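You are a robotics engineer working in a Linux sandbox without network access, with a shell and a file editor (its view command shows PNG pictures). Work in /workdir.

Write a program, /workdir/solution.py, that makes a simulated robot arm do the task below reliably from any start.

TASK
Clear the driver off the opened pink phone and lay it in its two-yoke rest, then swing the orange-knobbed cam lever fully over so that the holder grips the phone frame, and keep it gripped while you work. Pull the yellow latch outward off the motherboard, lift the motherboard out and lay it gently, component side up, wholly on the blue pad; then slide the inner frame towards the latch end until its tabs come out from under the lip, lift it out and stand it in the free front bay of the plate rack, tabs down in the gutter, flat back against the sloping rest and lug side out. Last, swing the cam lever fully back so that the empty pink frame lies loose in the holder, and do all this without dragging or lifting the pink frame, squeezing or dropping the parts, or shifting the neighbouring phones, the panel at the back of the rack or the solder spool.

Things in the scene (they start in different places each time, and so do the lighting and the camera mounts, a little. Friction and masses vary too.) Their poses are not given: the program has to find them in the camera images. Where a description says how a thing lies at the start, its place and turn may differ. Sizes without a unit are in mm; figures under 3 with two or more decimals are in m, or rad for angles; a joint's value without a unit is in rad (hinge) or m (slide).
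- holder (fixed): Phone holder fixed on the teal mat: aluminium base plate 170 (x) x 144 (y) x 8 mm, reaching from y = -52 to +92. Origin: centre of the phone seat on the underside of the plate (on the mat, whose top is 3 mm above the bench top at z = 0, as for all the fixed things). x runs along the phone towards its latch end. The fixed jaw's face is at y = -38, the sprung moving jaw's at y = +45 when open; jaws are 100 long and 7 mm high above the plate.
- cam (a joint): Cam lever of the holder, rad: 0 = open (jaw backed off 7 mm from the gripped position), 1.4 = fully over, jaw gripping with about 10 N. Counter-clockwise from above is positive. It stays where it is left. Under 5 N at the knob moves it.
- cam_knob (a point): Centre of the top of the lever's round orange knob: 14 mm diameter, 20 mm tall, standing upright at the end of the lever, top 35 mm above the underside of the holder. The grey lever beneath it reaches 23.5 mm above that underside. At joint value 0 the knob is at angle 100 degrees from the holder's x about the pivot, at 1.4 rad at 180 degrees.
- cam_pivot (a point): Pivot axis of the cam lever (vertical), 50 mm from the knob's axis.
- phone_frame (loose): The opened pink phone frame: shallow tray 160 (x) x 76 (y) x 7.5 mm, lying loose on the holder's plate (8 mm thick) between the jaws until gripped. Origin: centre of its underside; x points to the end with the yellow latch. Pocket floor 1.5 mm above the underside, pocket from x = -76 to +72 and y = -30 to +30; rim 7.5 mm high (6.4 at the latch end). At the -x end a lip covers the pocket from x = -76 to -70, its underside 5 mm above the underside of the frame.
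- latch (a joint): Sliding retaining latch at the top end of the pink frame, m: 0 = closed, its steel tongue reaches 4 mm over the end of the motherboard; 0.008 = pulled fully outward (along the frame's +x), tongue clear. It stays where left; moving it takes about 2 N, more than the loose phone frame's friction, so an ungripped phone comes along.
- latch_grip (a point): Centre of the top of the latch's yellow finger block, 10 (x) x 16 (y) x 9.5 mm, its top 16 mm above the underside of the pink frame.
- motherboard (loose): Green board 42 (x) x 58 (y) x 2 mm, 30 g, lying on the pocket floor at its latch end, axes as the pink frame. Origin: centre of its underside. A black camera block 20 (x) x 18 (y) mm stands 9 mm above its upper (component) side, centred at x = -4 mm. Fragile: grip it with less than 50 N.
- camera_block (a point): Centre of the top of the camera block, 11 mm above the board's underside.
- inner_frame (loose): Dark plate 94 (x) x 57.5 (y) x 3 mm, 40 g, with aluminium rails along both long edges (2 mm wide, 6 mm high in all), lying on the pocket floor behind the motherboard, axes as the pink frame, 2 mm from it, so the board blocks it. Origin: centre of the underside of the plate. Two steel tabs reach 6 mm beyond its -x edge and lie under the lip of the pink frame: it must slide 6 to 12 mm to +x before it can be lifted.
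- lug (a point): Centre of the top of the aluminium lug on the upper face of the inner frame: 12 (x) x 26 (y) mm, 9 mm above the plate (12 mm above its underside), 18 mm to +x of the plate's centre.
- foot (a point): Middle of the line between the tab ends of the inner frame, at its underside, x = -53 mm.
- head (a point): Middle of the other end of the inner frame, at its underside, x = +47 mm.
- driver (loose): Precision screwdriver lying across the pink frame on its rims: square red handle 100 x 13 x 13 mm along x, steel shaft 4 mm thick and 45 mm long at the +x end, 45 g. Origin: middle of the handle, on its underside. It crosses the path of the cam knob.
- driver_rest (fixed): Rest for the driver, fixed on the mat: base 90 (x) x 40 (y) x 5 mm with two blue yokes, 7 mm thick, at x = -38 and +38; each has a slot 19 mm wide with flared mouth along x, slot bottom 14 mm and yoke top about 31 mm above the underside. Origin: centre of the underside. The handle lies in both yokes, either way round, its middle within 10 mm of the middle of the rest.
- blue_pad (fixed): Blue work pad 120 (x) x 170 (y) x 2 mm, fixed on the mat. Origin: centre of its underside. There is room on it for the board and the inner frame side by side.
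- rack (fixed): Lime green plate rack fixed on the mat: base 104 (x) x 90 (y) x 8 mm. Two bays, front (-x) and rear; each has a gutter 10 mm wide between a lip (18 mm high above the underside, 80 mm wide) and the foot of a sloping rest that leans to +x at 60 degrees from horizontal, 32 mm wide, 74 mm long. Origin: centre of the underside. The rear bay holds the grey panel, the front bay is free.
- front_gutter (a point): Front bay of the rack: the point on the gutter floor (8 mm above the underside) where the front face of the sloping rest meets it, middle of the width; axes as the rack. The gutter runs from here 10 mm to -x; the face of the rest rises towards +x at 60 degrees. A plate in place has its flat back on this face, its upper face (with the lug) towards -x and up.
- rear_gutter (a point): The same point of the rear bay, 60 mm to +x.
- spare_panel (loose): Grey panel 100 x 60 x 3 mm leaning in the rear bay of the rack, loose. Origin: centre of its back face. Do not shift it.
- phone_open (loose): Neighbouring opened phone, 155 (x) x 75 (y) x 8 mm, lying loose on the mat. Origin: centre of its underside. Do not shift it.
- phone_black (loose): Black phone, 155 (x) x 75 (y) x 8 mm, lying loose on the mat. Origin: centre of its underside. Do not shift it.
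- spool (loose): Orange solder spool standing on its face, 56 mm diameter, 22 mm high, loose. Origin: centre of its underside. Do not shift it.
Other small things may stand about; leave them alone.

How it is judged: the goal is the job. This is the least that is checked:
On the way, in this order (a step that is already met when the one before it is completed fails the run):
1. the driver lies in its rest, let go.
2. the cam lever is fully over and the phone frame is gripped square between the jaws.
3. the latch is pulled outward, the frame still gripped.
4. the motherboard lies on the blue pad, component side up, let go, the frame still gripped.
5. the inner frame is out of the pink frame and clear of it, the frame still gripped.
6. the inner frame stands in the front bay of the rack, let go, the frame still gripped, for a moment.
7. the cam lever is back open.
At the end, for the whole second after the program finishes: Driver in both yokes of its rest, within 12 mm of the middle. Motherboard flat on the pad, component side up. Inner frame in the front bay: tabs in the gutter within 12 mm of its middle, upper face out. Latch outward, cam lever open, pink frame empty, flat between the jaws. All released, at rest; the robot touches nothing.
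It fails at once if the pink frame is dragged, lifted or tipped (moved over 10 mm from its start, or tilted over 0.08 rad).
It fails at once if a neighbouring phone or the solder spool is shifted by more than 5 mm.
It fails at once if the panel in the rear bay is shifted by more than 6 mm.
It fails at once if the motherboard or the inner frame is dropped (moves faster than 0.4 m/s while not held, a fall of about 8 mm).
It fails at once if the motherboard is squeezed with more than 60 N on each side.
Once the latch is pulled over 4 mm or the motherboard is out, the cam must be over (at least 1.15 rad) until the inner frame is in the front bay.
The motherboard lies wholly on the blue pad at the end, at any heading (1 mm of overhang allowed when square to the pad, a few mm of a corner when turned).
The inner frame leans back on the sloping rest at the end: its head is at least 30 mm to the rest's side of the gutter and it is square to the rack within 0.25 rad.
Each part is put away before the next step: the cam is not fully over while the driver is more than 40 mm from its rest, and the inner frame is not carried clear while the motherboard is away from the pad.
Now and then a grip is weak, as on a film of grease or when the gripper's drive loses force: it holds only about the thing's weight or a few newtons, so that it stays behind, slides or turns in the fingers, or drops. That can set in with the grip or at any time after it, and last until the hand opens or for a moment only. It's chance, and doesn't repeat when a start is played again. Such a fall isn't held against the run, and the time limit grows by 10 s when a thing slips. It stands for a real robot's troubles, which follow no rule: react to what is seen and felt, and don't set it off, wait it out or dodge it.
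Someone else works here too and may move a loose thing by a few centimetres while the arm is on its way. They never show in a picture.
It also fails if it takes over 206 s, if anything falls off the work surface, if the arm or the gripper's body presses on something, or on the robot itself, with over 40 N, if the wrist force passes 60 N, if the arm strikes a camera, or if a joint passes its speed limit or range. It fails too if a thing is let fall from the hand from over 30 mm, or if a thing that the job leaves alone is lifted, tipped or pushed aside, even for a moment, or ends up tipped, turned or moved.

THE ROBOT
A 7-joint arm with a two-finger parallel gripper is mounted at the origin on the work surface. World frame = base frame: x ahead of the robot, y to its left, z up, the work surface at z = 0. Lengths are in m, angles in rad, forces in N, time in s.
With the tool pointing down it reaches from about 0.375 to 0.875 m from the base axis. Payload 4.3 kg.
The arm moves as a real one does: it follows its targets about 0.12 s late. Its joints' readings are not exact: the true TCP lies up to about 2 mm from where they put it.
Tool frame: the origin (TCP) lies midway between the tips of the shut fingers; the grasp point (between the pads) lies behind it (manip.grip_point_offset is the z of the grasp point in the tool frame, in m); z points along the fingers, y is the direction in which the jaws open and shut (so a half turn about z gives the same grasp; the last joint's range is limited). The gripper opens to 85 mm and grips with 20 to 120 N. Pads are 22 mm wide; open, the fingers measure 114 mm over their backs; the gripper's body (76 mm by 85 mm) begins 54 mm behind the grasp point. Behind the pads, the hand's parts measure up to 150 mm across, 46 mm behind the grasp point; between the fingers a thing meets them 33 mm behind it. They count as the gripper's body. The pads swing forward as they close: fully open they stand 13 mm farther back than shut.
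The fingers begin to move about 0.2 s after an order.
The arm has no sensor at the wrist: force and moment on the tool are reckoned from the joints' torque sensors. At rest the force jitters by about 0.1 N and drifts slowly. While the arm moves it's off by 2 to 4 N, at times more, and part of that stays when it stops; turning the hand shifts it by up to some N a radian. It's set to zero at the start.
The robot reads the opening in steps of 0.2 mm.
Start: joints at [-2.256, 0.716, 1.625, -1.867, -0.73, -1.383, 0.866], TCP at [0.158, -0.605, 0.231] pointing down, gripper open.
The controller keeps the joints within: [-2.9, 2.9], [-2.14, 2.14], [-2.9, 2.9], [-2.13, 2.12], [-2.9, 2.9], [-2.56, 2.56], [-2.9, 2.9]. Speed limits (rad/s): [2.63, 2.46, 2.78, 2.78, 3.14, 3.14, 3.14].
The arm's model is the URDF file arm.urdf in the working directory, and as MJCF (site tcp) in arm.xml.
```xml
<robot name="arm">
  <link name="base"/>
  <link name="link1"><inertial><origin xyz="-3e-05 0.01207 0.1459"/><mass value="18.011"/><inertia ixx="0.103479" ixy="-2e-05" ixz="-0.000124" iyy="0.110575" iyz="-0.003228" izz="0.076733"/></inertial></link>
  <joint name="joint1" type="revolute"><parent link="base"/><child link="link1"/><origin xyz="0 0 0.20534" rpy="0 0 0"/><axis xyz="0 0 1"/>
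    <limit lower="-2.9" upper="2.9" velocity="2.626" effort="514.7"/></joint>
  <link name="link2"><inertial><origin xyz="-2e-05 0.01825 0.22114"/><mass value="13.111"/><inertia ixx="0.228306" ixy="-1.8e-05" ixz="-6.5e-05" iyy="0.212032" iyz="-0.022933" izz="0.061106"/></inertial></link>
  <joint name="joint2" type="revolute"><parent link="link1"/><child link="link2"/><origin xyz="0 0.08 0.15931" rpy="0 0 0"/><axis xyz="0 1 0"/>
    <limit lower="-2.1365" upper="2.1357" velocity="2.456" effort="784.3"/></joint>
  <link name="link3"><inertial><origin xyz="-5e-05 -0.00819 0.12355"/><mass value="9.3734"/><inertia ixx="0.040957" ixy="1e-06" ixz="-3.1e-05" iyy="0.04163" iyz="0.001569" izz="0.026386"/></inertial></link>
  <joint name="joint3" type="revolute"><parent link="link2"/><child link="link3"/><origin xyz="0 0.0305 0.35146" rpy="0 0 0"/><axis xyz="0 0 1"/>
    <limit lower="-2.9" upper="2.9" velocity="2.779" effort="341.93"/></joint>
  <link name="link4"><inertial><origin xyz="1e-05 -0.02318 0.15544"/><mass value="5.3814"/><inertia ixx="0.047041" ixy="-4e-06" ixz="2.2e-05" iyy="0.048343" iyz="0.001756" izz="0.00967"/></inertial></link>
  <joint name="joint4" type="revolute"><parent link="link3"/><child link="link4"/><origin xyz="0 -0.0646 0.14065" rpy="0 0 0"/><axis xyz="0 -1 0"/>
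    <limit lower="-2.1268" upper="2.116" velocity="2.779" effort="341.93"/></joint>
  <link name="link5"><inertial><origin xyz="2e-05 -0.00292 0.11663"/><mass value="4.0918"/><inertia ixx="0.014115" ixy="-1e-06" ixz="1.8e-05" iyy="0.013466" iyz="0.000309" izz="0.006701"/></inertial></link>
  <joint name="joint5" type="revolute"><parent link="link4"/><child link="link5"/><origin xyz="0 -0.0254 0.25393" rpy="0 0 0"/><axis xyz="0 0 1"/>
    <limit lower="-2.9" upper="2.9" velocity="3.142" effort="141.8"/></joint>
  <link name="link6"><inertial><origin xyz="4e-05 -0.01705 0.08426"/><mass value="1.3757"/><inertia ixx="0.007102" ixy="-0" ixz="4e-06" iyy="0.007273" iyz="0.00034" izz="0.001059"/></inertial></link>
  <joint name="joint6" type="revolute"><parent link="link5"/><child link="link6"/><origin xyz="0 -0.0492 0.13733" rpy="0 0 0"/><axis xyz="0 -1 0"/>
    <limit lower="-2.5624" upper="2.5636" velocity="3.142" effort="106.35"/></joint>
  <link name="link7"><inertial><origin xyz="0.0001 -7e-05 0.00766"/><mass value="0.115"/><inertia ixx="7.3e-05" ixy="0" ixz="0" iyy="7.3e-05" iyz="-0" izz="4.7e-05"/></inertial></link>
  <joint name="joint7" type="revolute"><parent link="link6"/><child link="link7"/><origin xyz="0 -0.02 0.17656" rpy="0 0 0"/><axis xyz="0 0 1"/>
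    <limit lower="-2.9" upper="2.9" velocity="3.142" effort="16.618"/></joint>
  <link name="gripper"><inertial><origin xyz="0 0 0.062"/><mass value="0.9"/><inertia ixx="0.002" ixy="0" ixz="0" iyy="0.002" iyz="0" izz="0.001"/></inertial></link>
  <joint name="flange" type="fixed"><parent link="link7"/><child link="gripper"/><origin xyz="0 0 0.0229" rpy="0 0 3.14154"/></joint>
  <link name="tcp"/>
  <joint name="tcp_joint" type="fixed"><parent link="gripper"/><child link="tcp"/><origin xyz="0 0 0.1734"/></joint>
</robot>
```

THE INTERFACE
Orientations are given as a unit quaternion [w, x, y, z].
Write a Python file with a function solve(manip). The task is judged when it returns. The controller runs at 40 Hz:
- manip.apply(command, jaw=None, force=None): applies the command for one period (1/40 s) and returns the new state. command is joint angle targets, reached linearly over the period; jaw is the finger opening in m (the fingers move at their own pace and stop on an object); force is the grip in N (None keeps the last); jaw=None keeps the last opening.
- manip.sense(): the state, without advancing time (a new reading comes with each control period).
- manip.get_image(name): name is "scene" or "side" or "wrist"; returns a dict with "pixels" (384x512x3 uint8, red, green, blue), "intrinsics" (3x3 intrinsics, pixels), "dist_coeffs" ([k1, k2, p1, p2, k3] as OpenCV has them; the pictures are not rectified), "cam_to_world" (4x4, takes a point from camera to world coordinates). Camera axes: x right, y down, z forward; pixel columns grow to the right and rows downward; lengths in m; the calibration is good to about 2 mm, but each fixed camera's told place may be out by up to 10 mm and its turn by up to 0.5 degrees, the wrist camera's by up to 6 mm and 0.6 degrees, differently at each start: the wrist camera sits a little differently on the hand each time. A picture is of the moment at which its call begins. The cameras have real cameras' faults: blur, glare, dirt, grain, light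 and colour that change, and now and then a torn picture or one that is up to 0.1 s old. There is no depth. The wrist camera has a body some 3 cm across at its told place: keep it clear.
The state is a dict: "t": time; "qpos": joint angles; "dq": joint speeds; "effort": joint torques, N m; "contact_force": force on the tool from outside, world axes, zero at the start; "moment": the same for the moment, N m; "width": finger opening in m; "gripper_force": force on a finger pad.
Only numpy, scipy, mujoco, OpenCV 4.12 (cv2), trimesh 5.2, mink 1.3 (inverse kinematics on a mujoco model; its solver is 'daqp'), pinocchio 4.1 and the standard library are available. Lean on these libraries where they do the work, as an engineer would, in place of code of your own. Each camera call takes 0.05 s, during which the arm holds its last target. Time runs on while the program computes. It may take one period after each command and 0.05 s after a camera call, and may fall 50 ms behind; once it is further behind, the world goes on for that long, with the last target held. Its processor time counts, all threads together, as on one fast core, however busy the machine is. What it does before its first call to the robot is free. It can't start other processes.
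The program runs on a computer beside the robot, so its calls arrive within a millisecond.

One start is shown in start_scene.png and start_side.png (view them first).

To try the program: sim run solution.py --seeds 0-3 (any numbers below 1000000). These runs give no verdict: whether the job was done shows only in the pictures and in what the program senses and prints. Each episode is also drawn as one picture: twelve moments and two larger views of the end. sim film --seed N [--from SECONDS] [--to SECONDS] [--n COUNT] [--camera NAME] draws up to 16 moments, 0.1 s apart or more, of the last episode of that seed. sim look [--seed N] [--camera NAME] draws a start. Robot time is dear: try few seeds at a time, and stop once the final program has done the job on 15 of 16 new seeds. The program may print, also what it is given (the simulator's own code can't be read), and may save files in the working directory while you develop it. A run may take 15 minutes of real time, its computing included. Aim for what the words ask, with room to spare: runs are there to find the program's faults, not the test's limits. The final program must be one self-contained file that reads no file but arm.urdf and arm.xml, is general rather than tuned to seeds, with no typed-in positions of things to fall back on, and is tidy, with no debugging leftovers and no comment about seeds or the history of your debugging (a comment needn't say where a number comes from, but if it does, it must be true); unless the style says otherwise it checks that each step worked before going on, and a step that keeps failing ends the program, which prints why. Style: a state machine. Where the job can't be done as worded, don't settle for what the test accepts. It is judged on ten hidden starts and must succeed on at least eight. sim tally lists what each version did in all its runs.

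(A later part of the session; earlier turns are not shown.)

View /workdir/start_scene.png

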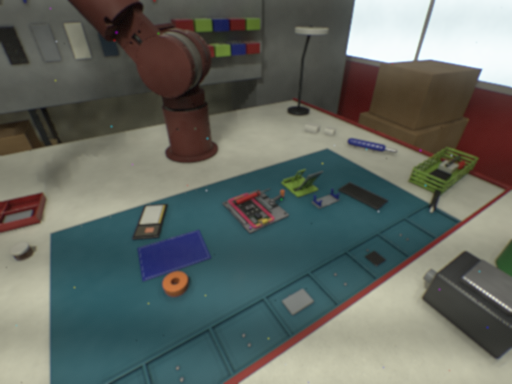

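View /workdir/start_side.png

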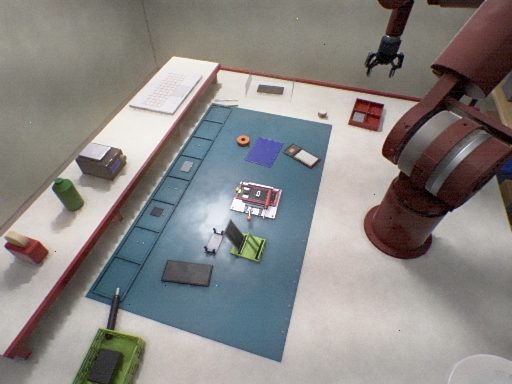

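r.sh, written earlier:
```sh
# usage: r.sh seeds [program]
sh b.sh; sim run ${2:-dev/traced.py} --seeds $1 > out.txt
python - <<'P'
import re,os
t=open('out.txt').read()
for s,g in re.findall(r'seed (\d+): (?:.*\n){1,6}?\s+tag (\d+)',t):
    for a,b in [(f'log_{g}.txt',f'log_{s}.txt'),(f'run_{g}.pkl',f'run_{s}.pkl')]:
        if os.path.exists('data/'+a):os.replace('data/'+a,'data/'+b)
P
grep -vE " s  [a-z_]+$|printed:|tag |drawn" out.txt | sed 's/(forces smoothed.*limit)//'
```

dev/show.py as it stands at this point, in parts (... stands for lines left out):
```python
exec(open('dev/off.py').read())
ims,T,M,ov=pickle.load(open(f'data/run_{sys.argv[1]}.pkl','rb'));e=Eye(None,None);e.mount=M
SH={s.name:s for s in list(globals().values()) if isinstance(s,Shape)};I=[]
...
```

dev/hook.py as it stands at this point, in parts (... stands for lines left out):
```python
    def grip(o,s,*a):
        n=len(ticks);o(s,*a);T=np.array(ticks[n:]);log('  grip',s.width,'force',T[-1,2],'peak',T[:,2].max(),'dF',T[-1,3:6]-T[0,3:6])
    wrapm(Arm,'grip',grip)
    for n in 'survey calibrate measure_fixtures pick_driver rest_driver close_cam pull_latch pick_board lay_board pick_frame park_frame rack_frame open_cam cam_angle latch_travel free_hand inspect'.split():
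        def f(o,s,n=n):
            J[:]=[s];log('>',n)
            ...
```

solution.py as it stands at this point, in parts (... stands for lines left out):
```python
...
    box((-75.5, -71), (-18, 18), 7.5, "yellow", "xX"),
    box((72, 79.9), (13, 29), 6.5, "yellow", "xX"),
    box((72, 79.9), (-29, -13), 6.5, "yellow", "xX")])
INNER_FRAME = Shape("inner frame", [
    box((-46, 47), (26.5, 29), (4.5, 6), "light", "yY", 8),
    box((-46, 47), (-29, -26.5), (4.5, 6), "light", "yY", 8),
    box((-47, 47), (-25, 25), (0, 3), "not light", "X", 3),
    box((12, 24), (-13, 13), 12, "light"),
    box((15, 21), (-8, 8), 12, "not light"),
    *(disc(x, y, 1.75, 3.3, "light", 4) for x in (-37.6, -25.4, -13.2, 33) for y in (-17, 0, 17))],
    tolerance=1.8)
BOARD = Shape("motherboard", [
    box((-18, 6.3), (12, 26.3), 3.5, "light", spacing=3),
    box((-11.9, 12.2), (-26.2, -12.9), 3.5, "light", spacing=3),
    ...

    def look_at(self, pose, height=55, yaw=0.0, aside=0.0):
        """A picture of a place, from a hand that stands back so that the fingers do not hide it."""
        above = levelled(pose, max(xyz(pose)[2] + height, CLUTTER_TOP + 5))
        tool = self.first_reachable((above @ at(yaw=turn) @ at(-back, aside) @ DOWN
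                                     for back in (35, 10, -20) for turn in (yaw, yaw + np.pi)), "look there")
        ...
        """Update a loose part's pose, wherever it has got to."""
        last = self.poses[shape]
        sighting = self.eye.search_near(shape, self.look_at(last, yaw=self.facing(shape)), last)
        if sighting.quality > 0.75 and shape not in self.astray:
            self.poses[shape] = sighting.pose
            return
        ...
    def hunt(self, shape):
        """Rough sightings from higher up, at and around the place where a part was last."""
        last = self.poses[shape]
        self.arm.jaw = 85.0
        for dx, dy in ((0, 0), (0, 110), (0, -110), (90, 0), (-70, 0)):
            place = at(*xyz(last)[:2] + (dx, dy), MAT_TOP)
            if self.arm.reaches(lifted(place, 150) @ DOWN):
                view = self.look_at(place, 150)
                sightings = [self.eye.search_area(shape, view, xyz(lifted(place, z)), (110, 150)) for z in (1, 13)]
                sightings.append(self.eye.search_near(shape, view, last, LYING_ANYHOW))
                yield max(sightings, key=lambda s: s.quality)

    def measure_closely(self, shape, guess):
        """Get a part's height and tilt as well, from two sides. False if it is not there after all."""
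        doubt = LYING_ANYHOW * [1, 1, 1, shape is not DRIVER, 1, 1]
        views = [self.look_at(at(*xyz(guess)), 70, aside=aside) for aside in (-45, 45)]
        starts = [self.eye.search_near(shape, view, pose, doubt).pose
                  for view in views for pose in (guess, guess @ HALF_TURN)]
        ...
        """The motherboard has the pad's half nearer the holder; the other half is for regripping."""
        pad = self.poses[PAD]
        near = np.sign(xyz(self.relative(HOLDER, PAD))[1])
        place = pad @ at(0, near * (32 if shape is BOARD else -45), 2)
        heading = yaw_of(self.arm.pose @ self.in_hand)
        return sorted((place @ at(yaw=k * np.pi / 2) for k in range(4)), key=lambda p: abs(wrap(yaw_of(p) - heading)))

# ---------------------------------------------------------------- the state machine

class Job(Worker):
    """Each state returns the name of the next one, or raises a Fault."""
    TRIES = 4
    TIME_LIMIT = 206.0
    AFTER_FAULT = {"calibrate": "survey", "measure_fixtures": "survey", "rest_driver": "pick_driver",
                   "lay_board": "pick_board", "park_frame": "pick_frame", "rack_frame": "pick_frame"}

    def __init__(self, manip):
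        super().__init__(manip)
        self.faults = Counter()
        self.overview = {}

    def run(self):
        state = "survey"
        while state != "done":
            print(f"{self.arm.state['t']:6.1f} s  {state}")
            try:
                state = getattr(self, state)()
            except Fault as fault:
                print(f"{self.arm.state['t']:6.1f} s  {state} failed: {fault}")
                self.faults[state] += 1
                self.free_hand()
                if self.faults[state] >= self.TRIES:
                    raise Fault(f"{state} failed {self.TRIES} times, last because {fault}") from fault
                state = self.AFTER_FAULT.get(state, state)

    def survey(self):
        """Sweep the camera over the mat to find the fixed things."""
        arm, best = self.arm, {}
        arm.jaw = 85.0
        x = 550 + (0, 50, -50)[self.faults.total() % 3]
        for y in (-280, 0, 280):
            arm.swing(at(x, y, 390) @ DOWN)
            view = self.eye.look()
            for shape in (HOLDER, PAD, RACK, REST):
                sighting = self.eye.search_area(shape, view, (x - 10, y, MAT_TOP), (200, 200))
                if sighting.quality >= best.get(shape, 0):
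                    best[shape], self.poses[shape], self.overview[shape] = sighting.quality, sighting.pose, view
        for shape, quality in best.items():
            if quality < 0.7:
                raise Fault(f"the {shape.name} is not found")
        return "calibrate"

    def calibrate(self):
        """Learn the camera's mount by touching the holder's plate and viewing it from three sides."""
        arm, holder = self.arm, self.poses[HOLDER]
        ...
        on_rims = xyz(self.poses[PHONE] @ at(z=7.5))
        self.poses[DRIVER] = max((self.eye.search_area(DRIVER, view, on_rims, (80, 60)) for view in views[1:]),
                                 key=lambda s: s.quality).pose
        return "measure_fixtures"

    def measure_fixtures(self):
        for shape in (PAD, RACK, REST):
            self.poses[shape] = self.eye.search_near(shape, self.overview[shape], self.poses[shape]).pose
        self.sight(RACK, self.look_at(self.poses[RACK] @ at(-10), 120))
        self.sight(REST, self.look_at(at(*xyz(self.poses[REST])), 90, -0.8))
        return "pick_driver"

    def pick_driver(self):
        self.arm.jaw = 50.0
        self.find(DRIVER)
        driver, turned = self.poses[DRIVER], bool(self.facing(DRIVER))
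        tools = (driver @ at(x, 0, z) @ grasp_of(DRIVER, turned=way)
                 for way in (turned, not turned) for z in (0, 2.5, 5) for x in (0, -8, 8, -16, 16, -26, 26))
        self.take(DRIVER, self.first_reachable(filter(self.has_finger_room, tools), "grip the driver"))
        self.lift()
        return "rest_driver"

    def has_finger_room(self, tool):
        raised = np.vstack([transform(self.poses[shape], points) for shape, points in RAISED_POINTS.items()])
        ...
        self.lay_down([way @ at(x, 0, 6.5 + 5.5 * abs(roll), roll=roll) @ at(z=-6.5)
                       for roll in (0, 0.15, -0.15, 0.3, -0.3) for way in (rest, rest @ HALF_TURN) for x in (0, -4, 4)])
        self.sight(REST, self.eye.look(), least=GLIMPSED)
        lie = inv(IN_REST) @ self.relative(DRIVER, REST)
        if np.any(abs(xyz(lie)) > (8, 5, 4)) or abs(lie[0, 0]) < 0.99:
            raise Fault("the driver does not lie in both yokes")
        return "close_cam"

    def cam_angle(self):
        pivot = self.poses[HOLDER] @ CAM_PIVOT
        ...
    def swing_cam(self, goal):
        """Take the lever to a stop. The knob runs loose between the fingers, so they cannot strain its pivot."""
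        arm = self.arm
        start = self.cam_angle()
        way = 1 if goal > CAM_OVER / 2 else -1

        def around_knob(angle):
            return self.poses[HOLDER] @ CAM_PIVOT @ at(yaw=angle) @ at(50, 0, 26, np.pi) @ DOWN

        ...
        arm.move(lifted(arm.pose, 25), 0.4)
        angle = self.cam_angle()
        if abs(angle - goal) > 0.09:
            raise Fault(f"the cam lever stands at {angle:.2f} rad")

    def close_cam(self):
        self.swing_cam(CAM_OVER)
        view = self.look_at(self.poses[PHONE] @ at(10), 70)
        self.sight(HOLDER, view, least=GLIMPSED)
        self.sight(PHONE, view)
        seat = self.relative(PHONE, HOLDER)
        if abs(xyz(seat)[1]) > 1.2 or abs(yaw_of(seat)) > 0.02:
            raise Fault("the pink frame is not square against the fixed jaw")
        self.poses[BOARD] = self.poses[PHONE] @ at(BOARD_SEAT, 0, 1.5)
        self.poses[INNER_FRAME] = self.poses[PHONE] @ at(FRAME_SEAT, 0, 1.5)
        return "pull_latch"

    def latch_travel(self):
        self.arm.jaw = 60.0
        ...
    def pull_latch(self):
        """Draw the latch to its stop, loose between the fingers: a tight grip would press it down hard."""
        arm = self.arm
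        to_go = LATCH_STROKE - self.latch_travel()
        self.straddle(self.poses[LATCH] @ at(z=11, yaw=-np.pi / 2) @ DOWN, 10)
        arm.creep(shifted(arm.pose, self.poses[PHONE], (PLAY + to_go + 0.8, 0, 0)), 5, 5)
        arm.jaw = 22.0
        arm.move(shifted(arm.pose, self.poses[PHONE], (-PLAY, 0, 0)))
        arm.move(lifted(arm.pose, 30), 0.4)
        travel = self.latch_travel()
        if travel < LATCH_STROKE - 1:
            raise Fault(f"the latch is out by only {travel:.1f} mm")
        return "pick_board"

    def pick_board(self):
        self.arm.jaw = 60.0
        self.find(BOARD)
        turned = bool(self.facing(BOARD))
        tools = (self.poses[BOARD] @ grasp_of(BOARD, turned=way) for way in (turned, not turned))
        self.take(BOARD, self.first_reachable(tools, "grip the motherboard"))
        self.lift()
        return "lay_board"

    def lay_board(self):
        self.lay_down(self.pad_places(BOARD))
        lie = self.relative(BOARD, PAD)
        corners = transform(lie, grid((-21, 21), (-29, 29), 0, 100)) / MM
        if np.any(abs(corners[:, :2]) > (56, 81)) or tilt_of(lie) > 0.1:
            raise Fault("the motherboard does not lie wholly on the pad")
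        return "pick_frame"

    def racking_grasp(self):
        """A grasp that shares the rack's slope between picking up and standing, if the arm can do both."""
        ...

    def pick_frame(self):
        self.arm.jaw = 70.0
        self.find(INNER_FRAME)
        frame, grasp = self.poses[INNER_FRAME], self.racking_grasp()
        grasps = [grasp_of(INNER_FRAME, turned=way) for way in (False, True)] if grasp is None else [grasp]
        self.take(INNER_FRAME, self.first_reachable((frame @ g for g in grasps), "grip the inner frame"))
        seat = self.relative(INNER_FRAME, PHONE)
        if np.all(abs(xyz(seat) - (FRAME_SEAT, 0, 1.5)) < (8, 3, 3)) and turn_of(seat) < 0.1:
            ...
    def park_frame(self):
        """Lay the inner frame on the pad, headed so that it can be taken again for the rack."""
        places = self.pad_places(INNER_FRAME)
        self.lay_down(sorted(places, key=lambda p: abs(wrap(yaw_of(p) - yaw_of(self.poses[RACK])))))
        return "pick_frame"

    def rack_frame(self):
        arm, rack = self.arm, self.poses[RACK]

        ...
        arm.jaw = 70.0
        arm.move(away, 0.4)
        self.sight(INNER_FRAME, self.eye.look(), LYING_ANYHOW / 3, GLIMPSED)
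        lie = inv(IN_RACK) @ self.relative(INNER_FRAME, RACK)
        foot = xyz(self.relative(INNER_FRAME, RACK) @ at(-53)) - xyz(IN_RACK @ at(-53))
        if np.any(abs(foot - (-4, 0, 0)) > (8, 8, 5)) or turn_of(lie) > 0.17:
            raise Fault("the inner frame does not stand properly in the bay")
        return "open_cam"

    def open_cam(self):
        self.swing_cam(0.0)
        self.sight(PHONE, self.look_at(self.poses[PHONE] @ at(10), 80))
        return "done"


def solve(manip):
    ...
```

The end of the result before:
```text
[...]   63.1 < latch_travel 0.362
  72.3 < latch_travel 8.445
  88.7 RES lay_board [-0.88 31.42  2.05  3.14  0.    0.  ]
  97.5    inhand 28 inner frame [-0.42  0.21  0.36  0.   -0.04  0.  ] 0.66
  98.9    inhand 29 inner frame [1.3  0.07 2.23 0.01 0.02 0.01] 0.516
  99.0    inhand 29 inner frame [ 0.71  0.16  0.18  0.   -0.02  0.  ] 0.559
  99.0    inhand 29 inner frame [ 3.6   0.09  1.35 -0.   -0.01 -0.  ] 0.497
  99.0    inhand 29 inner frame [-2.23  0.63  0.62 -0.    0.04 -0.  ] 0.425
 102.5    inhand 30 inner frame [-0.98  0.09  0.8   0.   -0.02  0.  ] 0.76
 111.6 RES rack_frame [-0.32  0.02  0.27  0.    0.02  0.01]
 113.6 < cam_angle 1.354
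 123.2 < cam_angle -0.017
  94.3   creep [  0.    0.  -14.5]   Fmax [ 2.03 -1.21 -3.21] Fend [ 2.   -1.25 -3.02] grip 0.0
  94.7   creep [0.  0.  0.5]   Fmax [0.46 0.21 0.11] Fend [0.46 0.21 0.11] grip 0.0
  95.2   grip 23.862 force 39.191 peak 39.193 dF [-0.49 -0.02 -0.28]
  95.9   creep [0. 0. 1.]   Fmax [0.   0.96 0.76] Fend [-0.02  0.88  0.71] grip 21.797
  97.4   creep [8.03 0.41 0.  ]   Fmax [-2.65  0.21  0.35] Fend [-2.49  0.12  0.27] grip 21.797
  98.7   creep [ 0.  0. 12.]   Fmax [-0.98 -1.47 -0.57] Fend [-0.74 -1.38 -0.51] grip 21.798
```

```bash
cd /workdir; cat > dev/z.py <<'E'
exec(open('dev/off.py').read())
SH={s.name:s for s in list(globals().values()) if isinstance(s,Shape)};I=[]
for a in sys.argv[1:]:
    s,i=map(int,a.split(':'));ims,T,M,ov=pickle.load(open(f'data/run_{s}.pkl','rb'));e=Eye(None,None);e.mount=M
    v=View(e,*ims[i][:3]);n,p=[(n,p) for k,n,p in ov if k==i][0];im=cv2.resize((255*(ims[i][0]['pixels'][...,::-1]/255)**.6).astype('u1'),None,fx=3,fy=3,interpolation=2)
    m=v.match(SH[n],p,3.6);_,px,_,vis=(a[0] for a in v.outline(SH[n],p[None]))
    for q in px[vis]:cv2.circle(im,tuple(int(c) for c in (q+.5)*3),2,(0,0,255),-1)
    for q in m.pixels:cv2.circle(im,tuple(int(c) for c in (q+.5)*3),2,(0,255,0),-1)
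    c=np.clip(px[vis].mean(0)*3,(320,270),(1200,860)).astype(int);I.append(im[c[1]-270:c[1]+270,c[0]-300:c[0]+300])
sheet(I,3)
E
python dev/z.py 12:27 30:27 6:27 24:29 30:28 6:28 30:29 24:8 6:22
```

View /workdir/m.png

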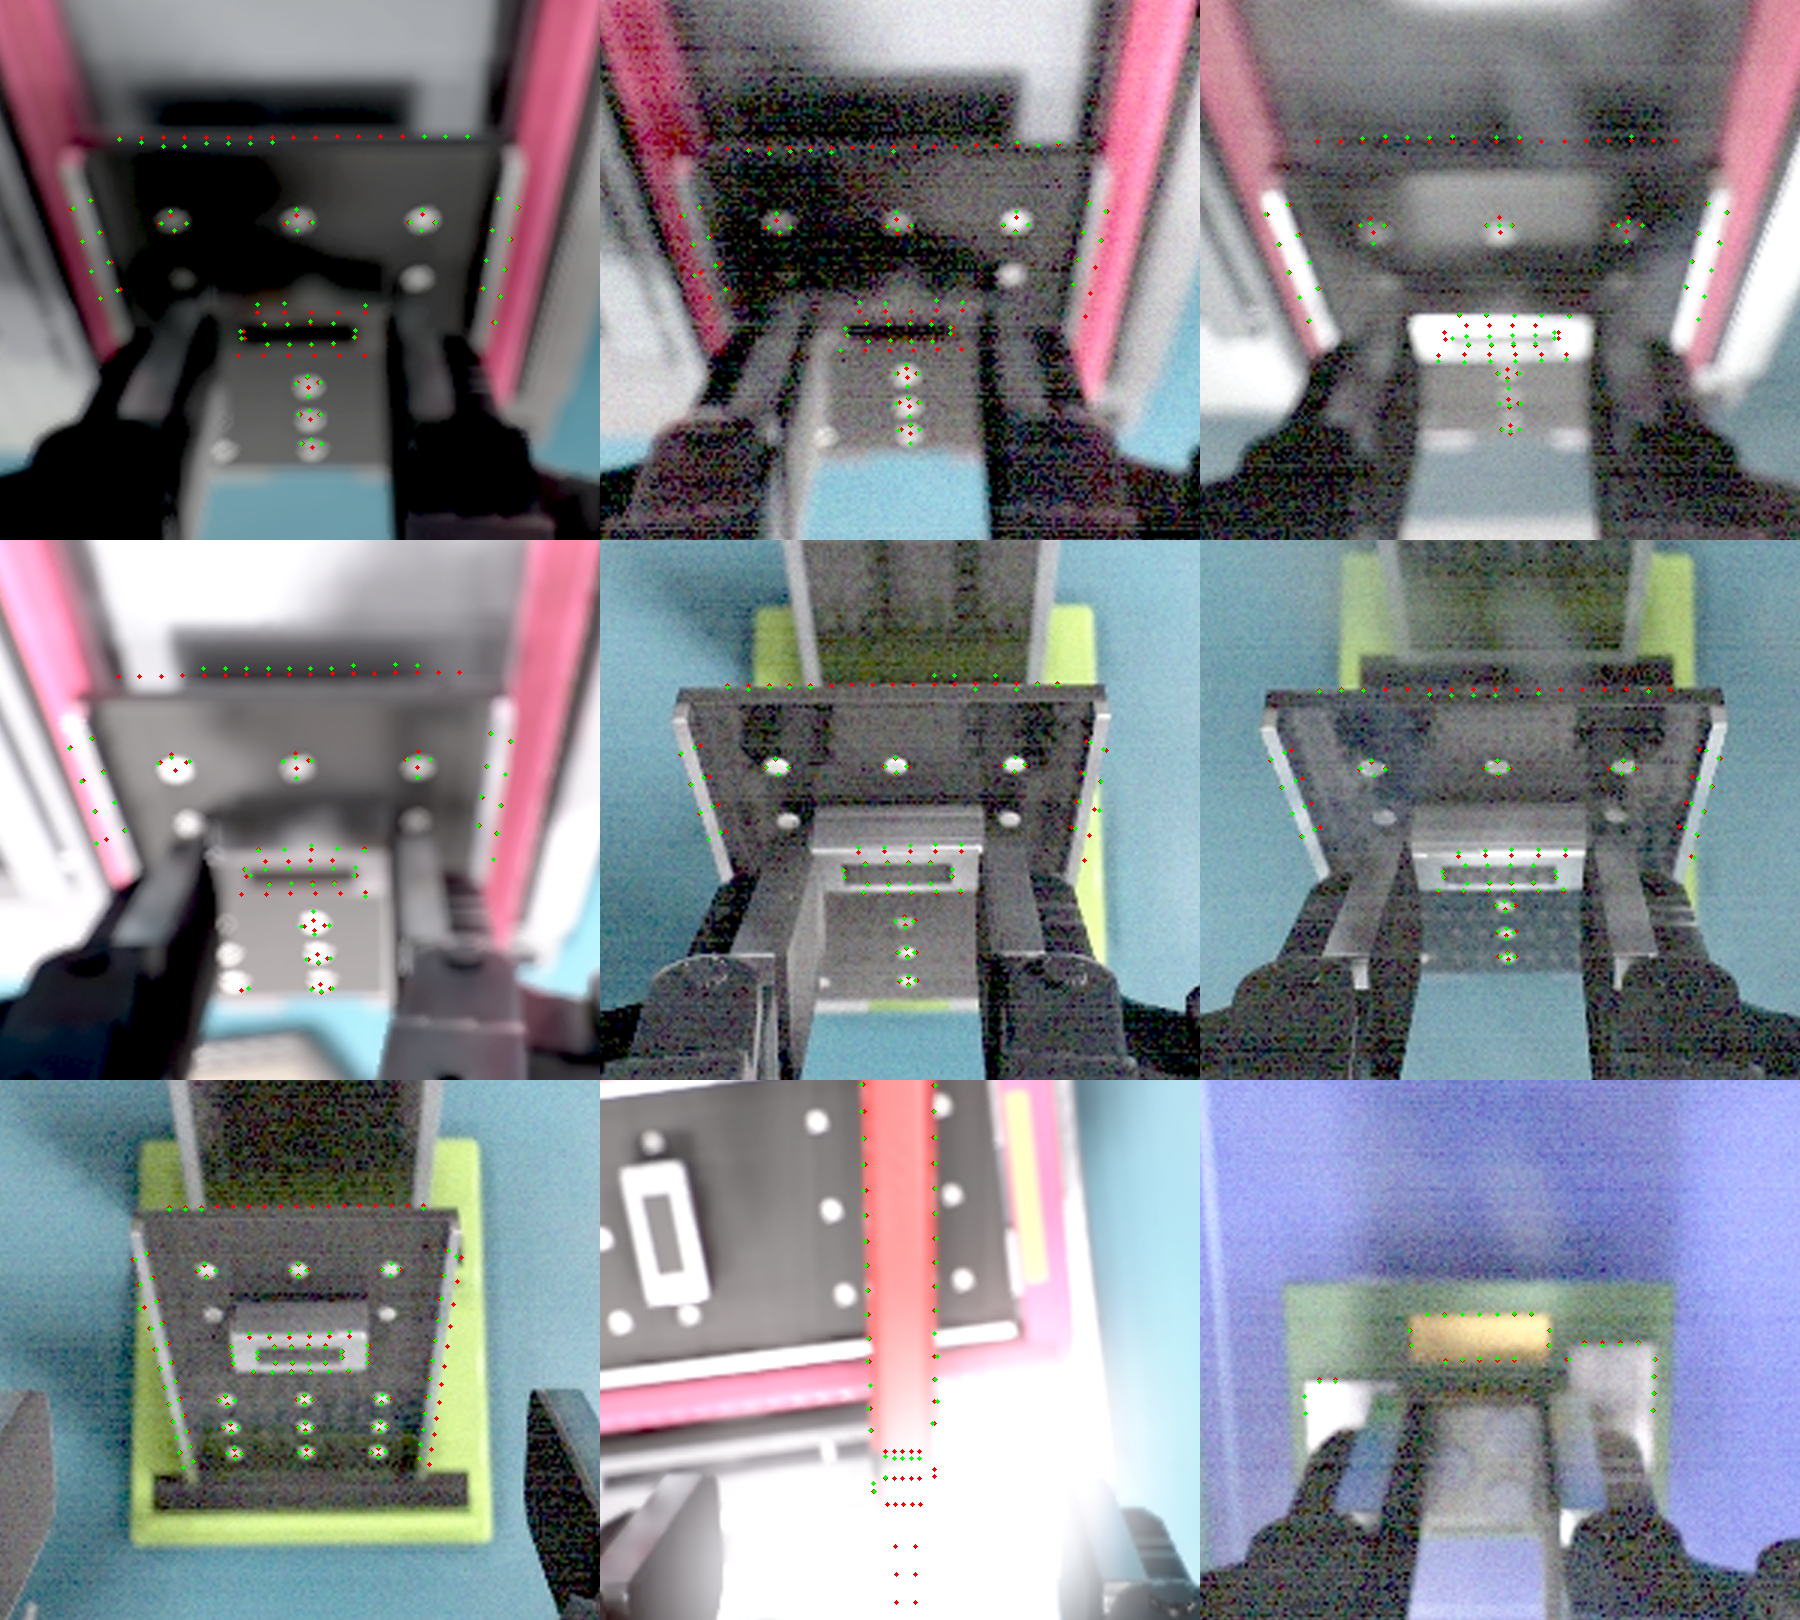

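```bash
cd /workdir; python - <<'E'
exec(open('dev/ed.py').read())
between(V,"INNER_FRAME = Shape","BOARD = Shape",'''INNER_FRAME = Shape("inner frame", [
    *(box(xs, ys, (5, 6), "light", sides, spacing) for ys in ((26.5, 29), (-29, -26.5))
      for xs, sides, spacing in (((-46, 20), "yY", 9), ((14, 47), "yYX", 4.5))),
    box((12, 24), (-13, 13), 12, "light", spacing=5),
    box((15, 21), (-8, 8), 12, "not light", spacing=3),
    *(disc(x, y, 1.8, 3.3, "light", 4) for x in (-37.6, -25.4, -13.2) for y in (-17, 0, 17)),
    *(disc(x, y, 1.8, 3.3, "light", 8) for x, y in ((33, -17), (33, 0), (33, 17), (19, -17), (19, 17)))],
    tolerance=1.8)
''')
edit(J,('''        if sighting.quality > 0.75 and shape not in self.astray:''','''        unmoved = norm(xyz(sighting.pose) - xyz(last)) < 2
        if sighting.quality > (0.55 if unmoved else 0.75) and shape not in self.astray:'''),
("                sightings.append(self.eye.search_near(shape, view, last, LYING_ANYHOW))\n","""                tilted = [last, self.poses[RACK] @ IN_RACK] if shape is INNER_FRAME else [last]
                sightings += [self.eye.search_near(shape, view, pose, LYING_ANYHOW) for pose in tilted]
"""),
("self.look_at(at(*xyz(guess)), 70, aside=aside)","self.look_at(at(*xyz(guess @ at(z=45))), 25 + 30 * tilt_of(guess), aside=aside)\n                "),
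("above = levelled(pose, max(","above = levelled(pose @ at(z=45), max("),
("        arm.jaw = 85.0\n        x = 550","        arm.jaw = 85.0\n        arm.move(lifted(arm.pose, max(0, 200 - xyz(arm.pose)[2])))\n        x = 550"),
('''        return "calibrate"\n''',""),('''        return "measure_fixtures"\n''',""),('''-0.8))\n        return "pick_driver"\n''',"-0.8))\n"),('''        return "rest_driver"\n''',""),('''        return "pull_latch"\n''',""),('''        return "pick_board"\n''',""),('''        return "lay_board"\n''',""),('''        return "done"\n''',""),
("        self.find(DRIVER)\n",'        self.find(DRIVER)\n        if self.driver_in_rest():\n            return "close_cam"\n'),
("        self.find(BOARD)\n",'        self.find(BOARD)\n        if self.board_on_pad():\n            return "pick_frame"\n'),
("        self.find(INNER_FRAME)\n",'        self.find(INNER_FRAME)\n        if self.frame_in_rack():\n            return "recheck"\n'),
('''        lie = inv(IN_REST) @ self.relative(DRIVER, REST)
        if np.any(abs(xyz(lie)) > (8, 5, 4)) or abs(lie[0, 0]) < 0.99:
            raise Fault("the driver does not lie in both yokes")
        return "close_cam"
''','''        if not self.driver_in_rest():
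            raise Fault("the driver does not lie in both yokes")

    def driver_in_rest(self):
        lie = inv(IN_REST) @ self.relative(DRIVER, REST)
        return np.all(abs(xyz(lie)) < (8, 5, 4)) and abs(lie[0, 0]) > 0.99
'''),
('''        lie = self.relative(BOARD, PAD)
''','''        if not self.board_on_pad():
            raise Fault("the motherboard does not lie wholly on the pad")

    def board_on_pad(self):
        lie = self.relative(BOARD, PAD)
'''),
('''        if np.any(abs(corners[:, :2]) > (56, 81)) or tilt_of(lie) > 0.1:
            raise Fault("the motherboard does not lie wholly on the pad")
        return "pick_frame"
''','''        return np.all(abs(corners[:, :2]) < (56, 81)) and tilt_of(lie) < 0.1
'''),
('''        lie = inv(IN_RACK) @ self.relative(INNER_FRAME, RACK)
''','''        if not self.frame_in_rack():
            raise Fault("the inner frame does not stand properly in the bay")

    def frame_in_rack(self):
        lie = inv(IN_RACK) @ self.relative(INNER_FRAME, RACK)
'''),
('''        if np.any(abs(foot - (-4, 0, 0)) > (8, 8, 5)) or turn_of(lie) > 0.17:
            raise Fault("the inner frame does not stand properly in the bay")
        return "open_cam"
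''','''        return np.all(abs(foot - (-3, 0, 0)) < (8, 9, 5)) and turn_of(lie) < 0.15

    def recheck(self):
        """Someone else works here too: see that what was put away is still in its place."""
        if self.arm.state["t"] > self.LAST_RECHECK:
            return None
        self.find(DRIVER)
        if not self.driver_in_rest():
            return "pick_driver"
        self.find(BOARD)
        return None if self.board_on_pad() else "pick_board"
'''),
('''yaw_of(self.poses[RACK])))))
        return "pick_frame"
''','''yaw_of(self.poses[RACK])))))
        if self.racking_grasp() is None:
            raise Fault("no grasp lets the arm stand the inner frame in the rack")
'''),
('''        start = self.cam_angle()
''','''        start = self.cam_angle()
        if self.cam_at == goal and abs(start - goal) < 0.09:
            return
'''),('''stands at {angle:.2f} rad")
''','''stands at {angle:.2f} rad")
        self.cam_at = goal
'''),
("        self.swing_cam(CAM_OVER)\n","        self.swing_cam(CAM_OVER)\n        before = self.poses[PHONE]\n"),
('''        seat = self.relative(PHONE, HOLDER)
''','''        for part in (BOARD, INNER_FRAME):
            self.poses[part] = at(*xyz(self.poses[PHONE]) - xyz(before)) @ self.poses[part]
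        seat = self.relative(PHONE, HOLDER)
'''),
('''        self.poses[BOARD] = self.poses[PHONE] @ at(BOARD_SEAT, 0, 1.5)
        self.poses[INNER_FRAME] = self.poses[PHONE] @ at(FRAME_SEAT, 0, 1.5)
''',""),
("        to_go = LATCH_STROKE - self.latch_travel()\n","        to_go = LATCH_STROKE - self.latch_travel()\n        if to_go < 0.6:\n            return\n"),
("(32 if shape is BOARD else -45)","(24 if shape is BOARD else -49)"),
)
between(J,"class Job(Worker):","    def survey(",'''class Job(Worker):
    """A state raises a Fault if its step fails. It may return a state's name to branch there."""
    TRANSITIONS = {
        # state             on success          on a fault
        "survey":           ("calibrate",        "survey"),
        "calibrate":        ("measure_fixtures", "survey"),
        "measure_fixtures": ("pick_driver",      "survey"),
        "pick_driver":      ("rest_driver",      "pick_driver"),
        "rest_driver":      ("close_cam",        "pick_driver"),
        "close_cam":        ("pull_latch",       "close_cam"),
        "pull_latch":       ("pick_board",       "pull_latch"),
        "pick_board":       ("lay_board",        "pick_board"),
        "lay_board":        ("pick_frame",       "pick_board"),
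        "pick_frame":       ("rack_frame",       "pick_frame"),
        "park_frame":       ("pick_frame",       "pick_frame"),
        "rack_frame":       ("recheck",          "pick_frame"),
        "recheck":          ("open_cam",         "recheck"),
        "open_cam":         ("done",             "open_cam"),
    }
    TRIES = 5
    LAST_RECHECK = 170.0    # s; after this the time left is kept for the cam

    def __init__(self, manip):
        super().__init__(manip)
        self.faults = Counter()
        self.overview = {}      # the survey's best view of each fixed thing
        self.cam_at = None      # the stop that the lever was last taken to

    def run(self):
        state = "survey"
        while state != "done":
            print(f"{self.arm.state['t']:6.1f} s  {state}")
            on_success, on_fault = self.TRANSITIONS[state]
            try:
                state = getattr(self, state)() or on_success
            except Fault as fault:
                print(f"{self.arm.state['t']:6.1f} s  {state} failed: {fault}")
                self.faults[state] += 1
                self.free_hand()
                if self.faults[state] >= self.TRIES:
                    raise Fault(f"{state} failed {self.TRIES} times, last because {fault}") from fault
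                state = on_fault

''')
E
sed -i 's/free_hand inspect/free_hand recheck/' dev/hook.py
cat > s.sh <<'E'
for s in $*; do echo "== $s"; grep -E "RES r|RES l|FAULT|inhand.*inner" data/log_$s.txt | cut -c1-130; done
E
time sh r.sh 100-107; sh s.sh $(seq 100 107)
```

```text
seed 100: ran (126.11 s, 3.23 s of it while the program computed)
  peaks : {'wrist_N': 11.23, 'joint_speed': 0.68}
    The job is done.
seed 101: ran (142.66 s, 3.38 s of it while the program computed)
  peaks : {'wrist_N': 16.3, 'joint_speed': 0.69}
      29.3 s  pick_driver failed: the grip has gone weak
              while setting the driver down: the part slipped out of the fingers
      80.1 s  pick_board failed: the grip has gone weak
    The job is done.
seed 102: ran (123.18 s, 3.33 s of it while the program computed)
  peaks : {'wrist_N': 16.73, 'joint_speed': 0.69}
    The job is done.
seed 103: ran (123.09 s, 3.32 s of it while the program computed)
  peaks : {'wrist_N': 15.18, 'joint_speed': 0.69}
    The job is done.
seed 104: ran (122.27 s, 3.09 s of it while the program computed)
  peaks : {'wrist_N': 15.58, 'joint_speed': 0.69}
    The job is done.
seed 105: ran (92.01 s, 3.21 s of it while the program computed)
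  peaks : {'wrist_N': 34.66, 'joint_speed': 0.69}
      28.9 s  rest_driver failed: the arm has no way to lay the driver down
      43.8 s  rest_driver failed: the arm has no way to lay the driver down
      58.2 s  rest_driver failed: the arm has no way to lay the driver down
      72.5 s  rest_driver failed: the arm has no way to lay the driver down
      86.9 s  rest_driver failed: the arm has no way to lay the driver down
    Giving up: rest_driver failed 5 times, last because the arm has no way to lay the driver down.
seed 106: ran (133.05 s, 3.5 s of it while the program computed)
  peaks : {'wrist_N': 13.89, 'joint_speed': 0.69}
      68.2 s  pick_board failed: the grip has gone weak
    The job is done.
seed 107: ran (121.88 s, 3.46 s of it while the program computed)
  peaks : {'wrist_N': 14.79, 'joint_speed': 0.69}
    The job is done.
8 run
== 100
  40.3 RES rest_driver [-0.23  0.44 -0.   -0.    0.    0.  ]
  80.2 RES lay_board [ -0.67 -24.32   1.98  -3.14   0.     0.  ]
  89.6    inhand 26 inner frame [-1.02  0.36  0.91  0.    0.01  0.  ] 0.734
  90.9    inhand 27 inner frame [-0.83  0.38  0.25  0.   -0.01  0.  ] 0.833
  95.2    inhand 28 inner frame [-3.02  0.16 -1.   -0.01 -0.05 -0.  ] 0.76
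  97.4    inhand 29 inner frame [-1.18  0.08 -0.59 -0.    0.   -0.  ] 0.833
 105.2 RES rack_frame [ 0.39  0.05  0.85 -0.    0.    0.  ]
== 101
  29.3 FAULT pick_driver the grip has gone weak
  50.9 RES rest_driver [-0.16  0.06  0.02 -0.    0.    0.  ]
  80.1 FAULT pick_board the grip has gone weak
  99.7 RES lay_board [ -0.59 -23.9    1.98  -3.14   0.     0.  ]
 108.5    inhand 32 inner frame [ 0.66 -0.    0.72  0.   -0.01  0.  ] 0.645
 109.8    inhand 33 inner frame [ 0.48  0.05  0.3   0.   -0.03  0.  ] 0.665
 113.5    inhand 34 inner frame [ 0.06 -0.15  0.76  0.   -0.01  0.  ] 0.833
 122.3 RES rack_frame [ 1.26 -0.24  0.98  0.   -0.   -0.  ]
== 102
  41.2 RES rest_driver [ 0.18  0.4  -0.    0.    0.    0.  ]
  80.5 RES lay_board [ 0.16 23.57  1.98 -3.14  0.    0.  ]
  89.4    inhand 26 inner frame [ 0.65 -0.13  0.58  0.   -0.02  0.  ] 0.685
  90.8    inhand 27 inner frame [ 1.13 -0.19  1.43  0.   -0.01  0.  ] 0.694
  94.3    inhand 28 inner frame [ 0.26 -0.29  1.02  0.   -0.01  0.  ] 0.843
 102.9 RES rack_frame [ 2.23 -0.3   0.53  0.   -0.01  0.  ]
== 103
  41.3 RES rest_driver [-0.08  0.66  0.03 -0.01  0.    0.  ]
  81.5 RES lay_board [-0.08 23.74  2.    3.14  0.    0.  ]
  90.0    inhand 26 inner frame [-0.06  0.39  1.12  0.    0.01  0.  ] 0.679
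  91.4    inhand 27 inner frame [ 0.75  0.42  0.28  0.01 -0.03  0.  ] 0.669
  94.6    inhand 28 inner frame [-0.55  0.21  0.32  0.   -0.01  0.  ] 0.859
 103.2 RES rack_frame [ 1.17  0.42  0.22  0.   -0.    0.  ]
== 104
  39.8 RES rest_driver [ 0.05 -0.08  0.04 -0.    0.    0.  ]
  79.4 RES lay_board [-0.27 24.02  1.98 -3.14  0.    0.  ]
  88.1    inhand 26 inner frame [0.1  0.06 1.16 0.   0.01 0.  ] 0.675
  89.5    inhand 27 inner frame [ 1.13  0.12  0.71  0.01 -0.03  0.01] 0.698
  93.2    inhand 28 inner frame [ 0.14 -0.04  0.77  0.   -0.01  0.  ] 0.843
 101.9 RES rack_frame [ 1.69 -0.34  0.45  0.   -0.01  0.  ]
== 105
  28.9 FAULT rest_driver the arm has no way to lay the driver down
  43.9 FAULT rest_driver the arm has no way to lay the driver down
  58.2 FAULT rest_driver the arm has no way to lay the driver down
  72.6 FAULT rest_driver the arm has no way to lay the driver down
  86.9 FAULT rest_driver the arm has no way to lay the driver down
== 106
  39.6 RES rest_driver [0.12 0.1  0.04 0.   0.   0.  ]
  68.2 FAULT pick_board the grip has gone weak
  89.9 RES lay_board [ -0.45 -24.34   1.99   3.14   0.     0.  ]
  98.6    inhand 30 inner frame [-0.05  0.02  0.53  0.   -0.    0.  ] 0.649
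 100.0    inhand 31 inner frame [ 0.02  0.14  0.81  0.   -0.    0.  ] 0.685
 104.0    inhand 32 inner frame [ 0.38  0.13  0.89  0.   -0.01  0.  ] 0.784
 112.6 RES rack_frame [ 1.32 -0.4   0.75  0.   -0.01  0.  ]
== 107
  40.7 RES rest_driver [-0.58  0.2   0.   -0.    0.    0.  ]
  80.8 RES lay_board [-1.   24.02  1.99 -3.14  0.    0.  ]
  89.7    inhand 26 inner frame [-1.12  0.05  0.77  0.01  0.    0.  ] 0.68
  91.0    inhand 27 inner frame [-0.87  0.06  0.74  0.01  0.    0.  ] 0.74
  94.2    inhand 28 inner frame [ 0.35  0.02  1.    0.01 -0.01  0.01] 0.734
 102.5 RES rack_frame [ 3.01 -0.38  1.05  0.   -0.01  0.  ]

real	4m58.599s
user	0m0.057s
sys	0m0.012s
```

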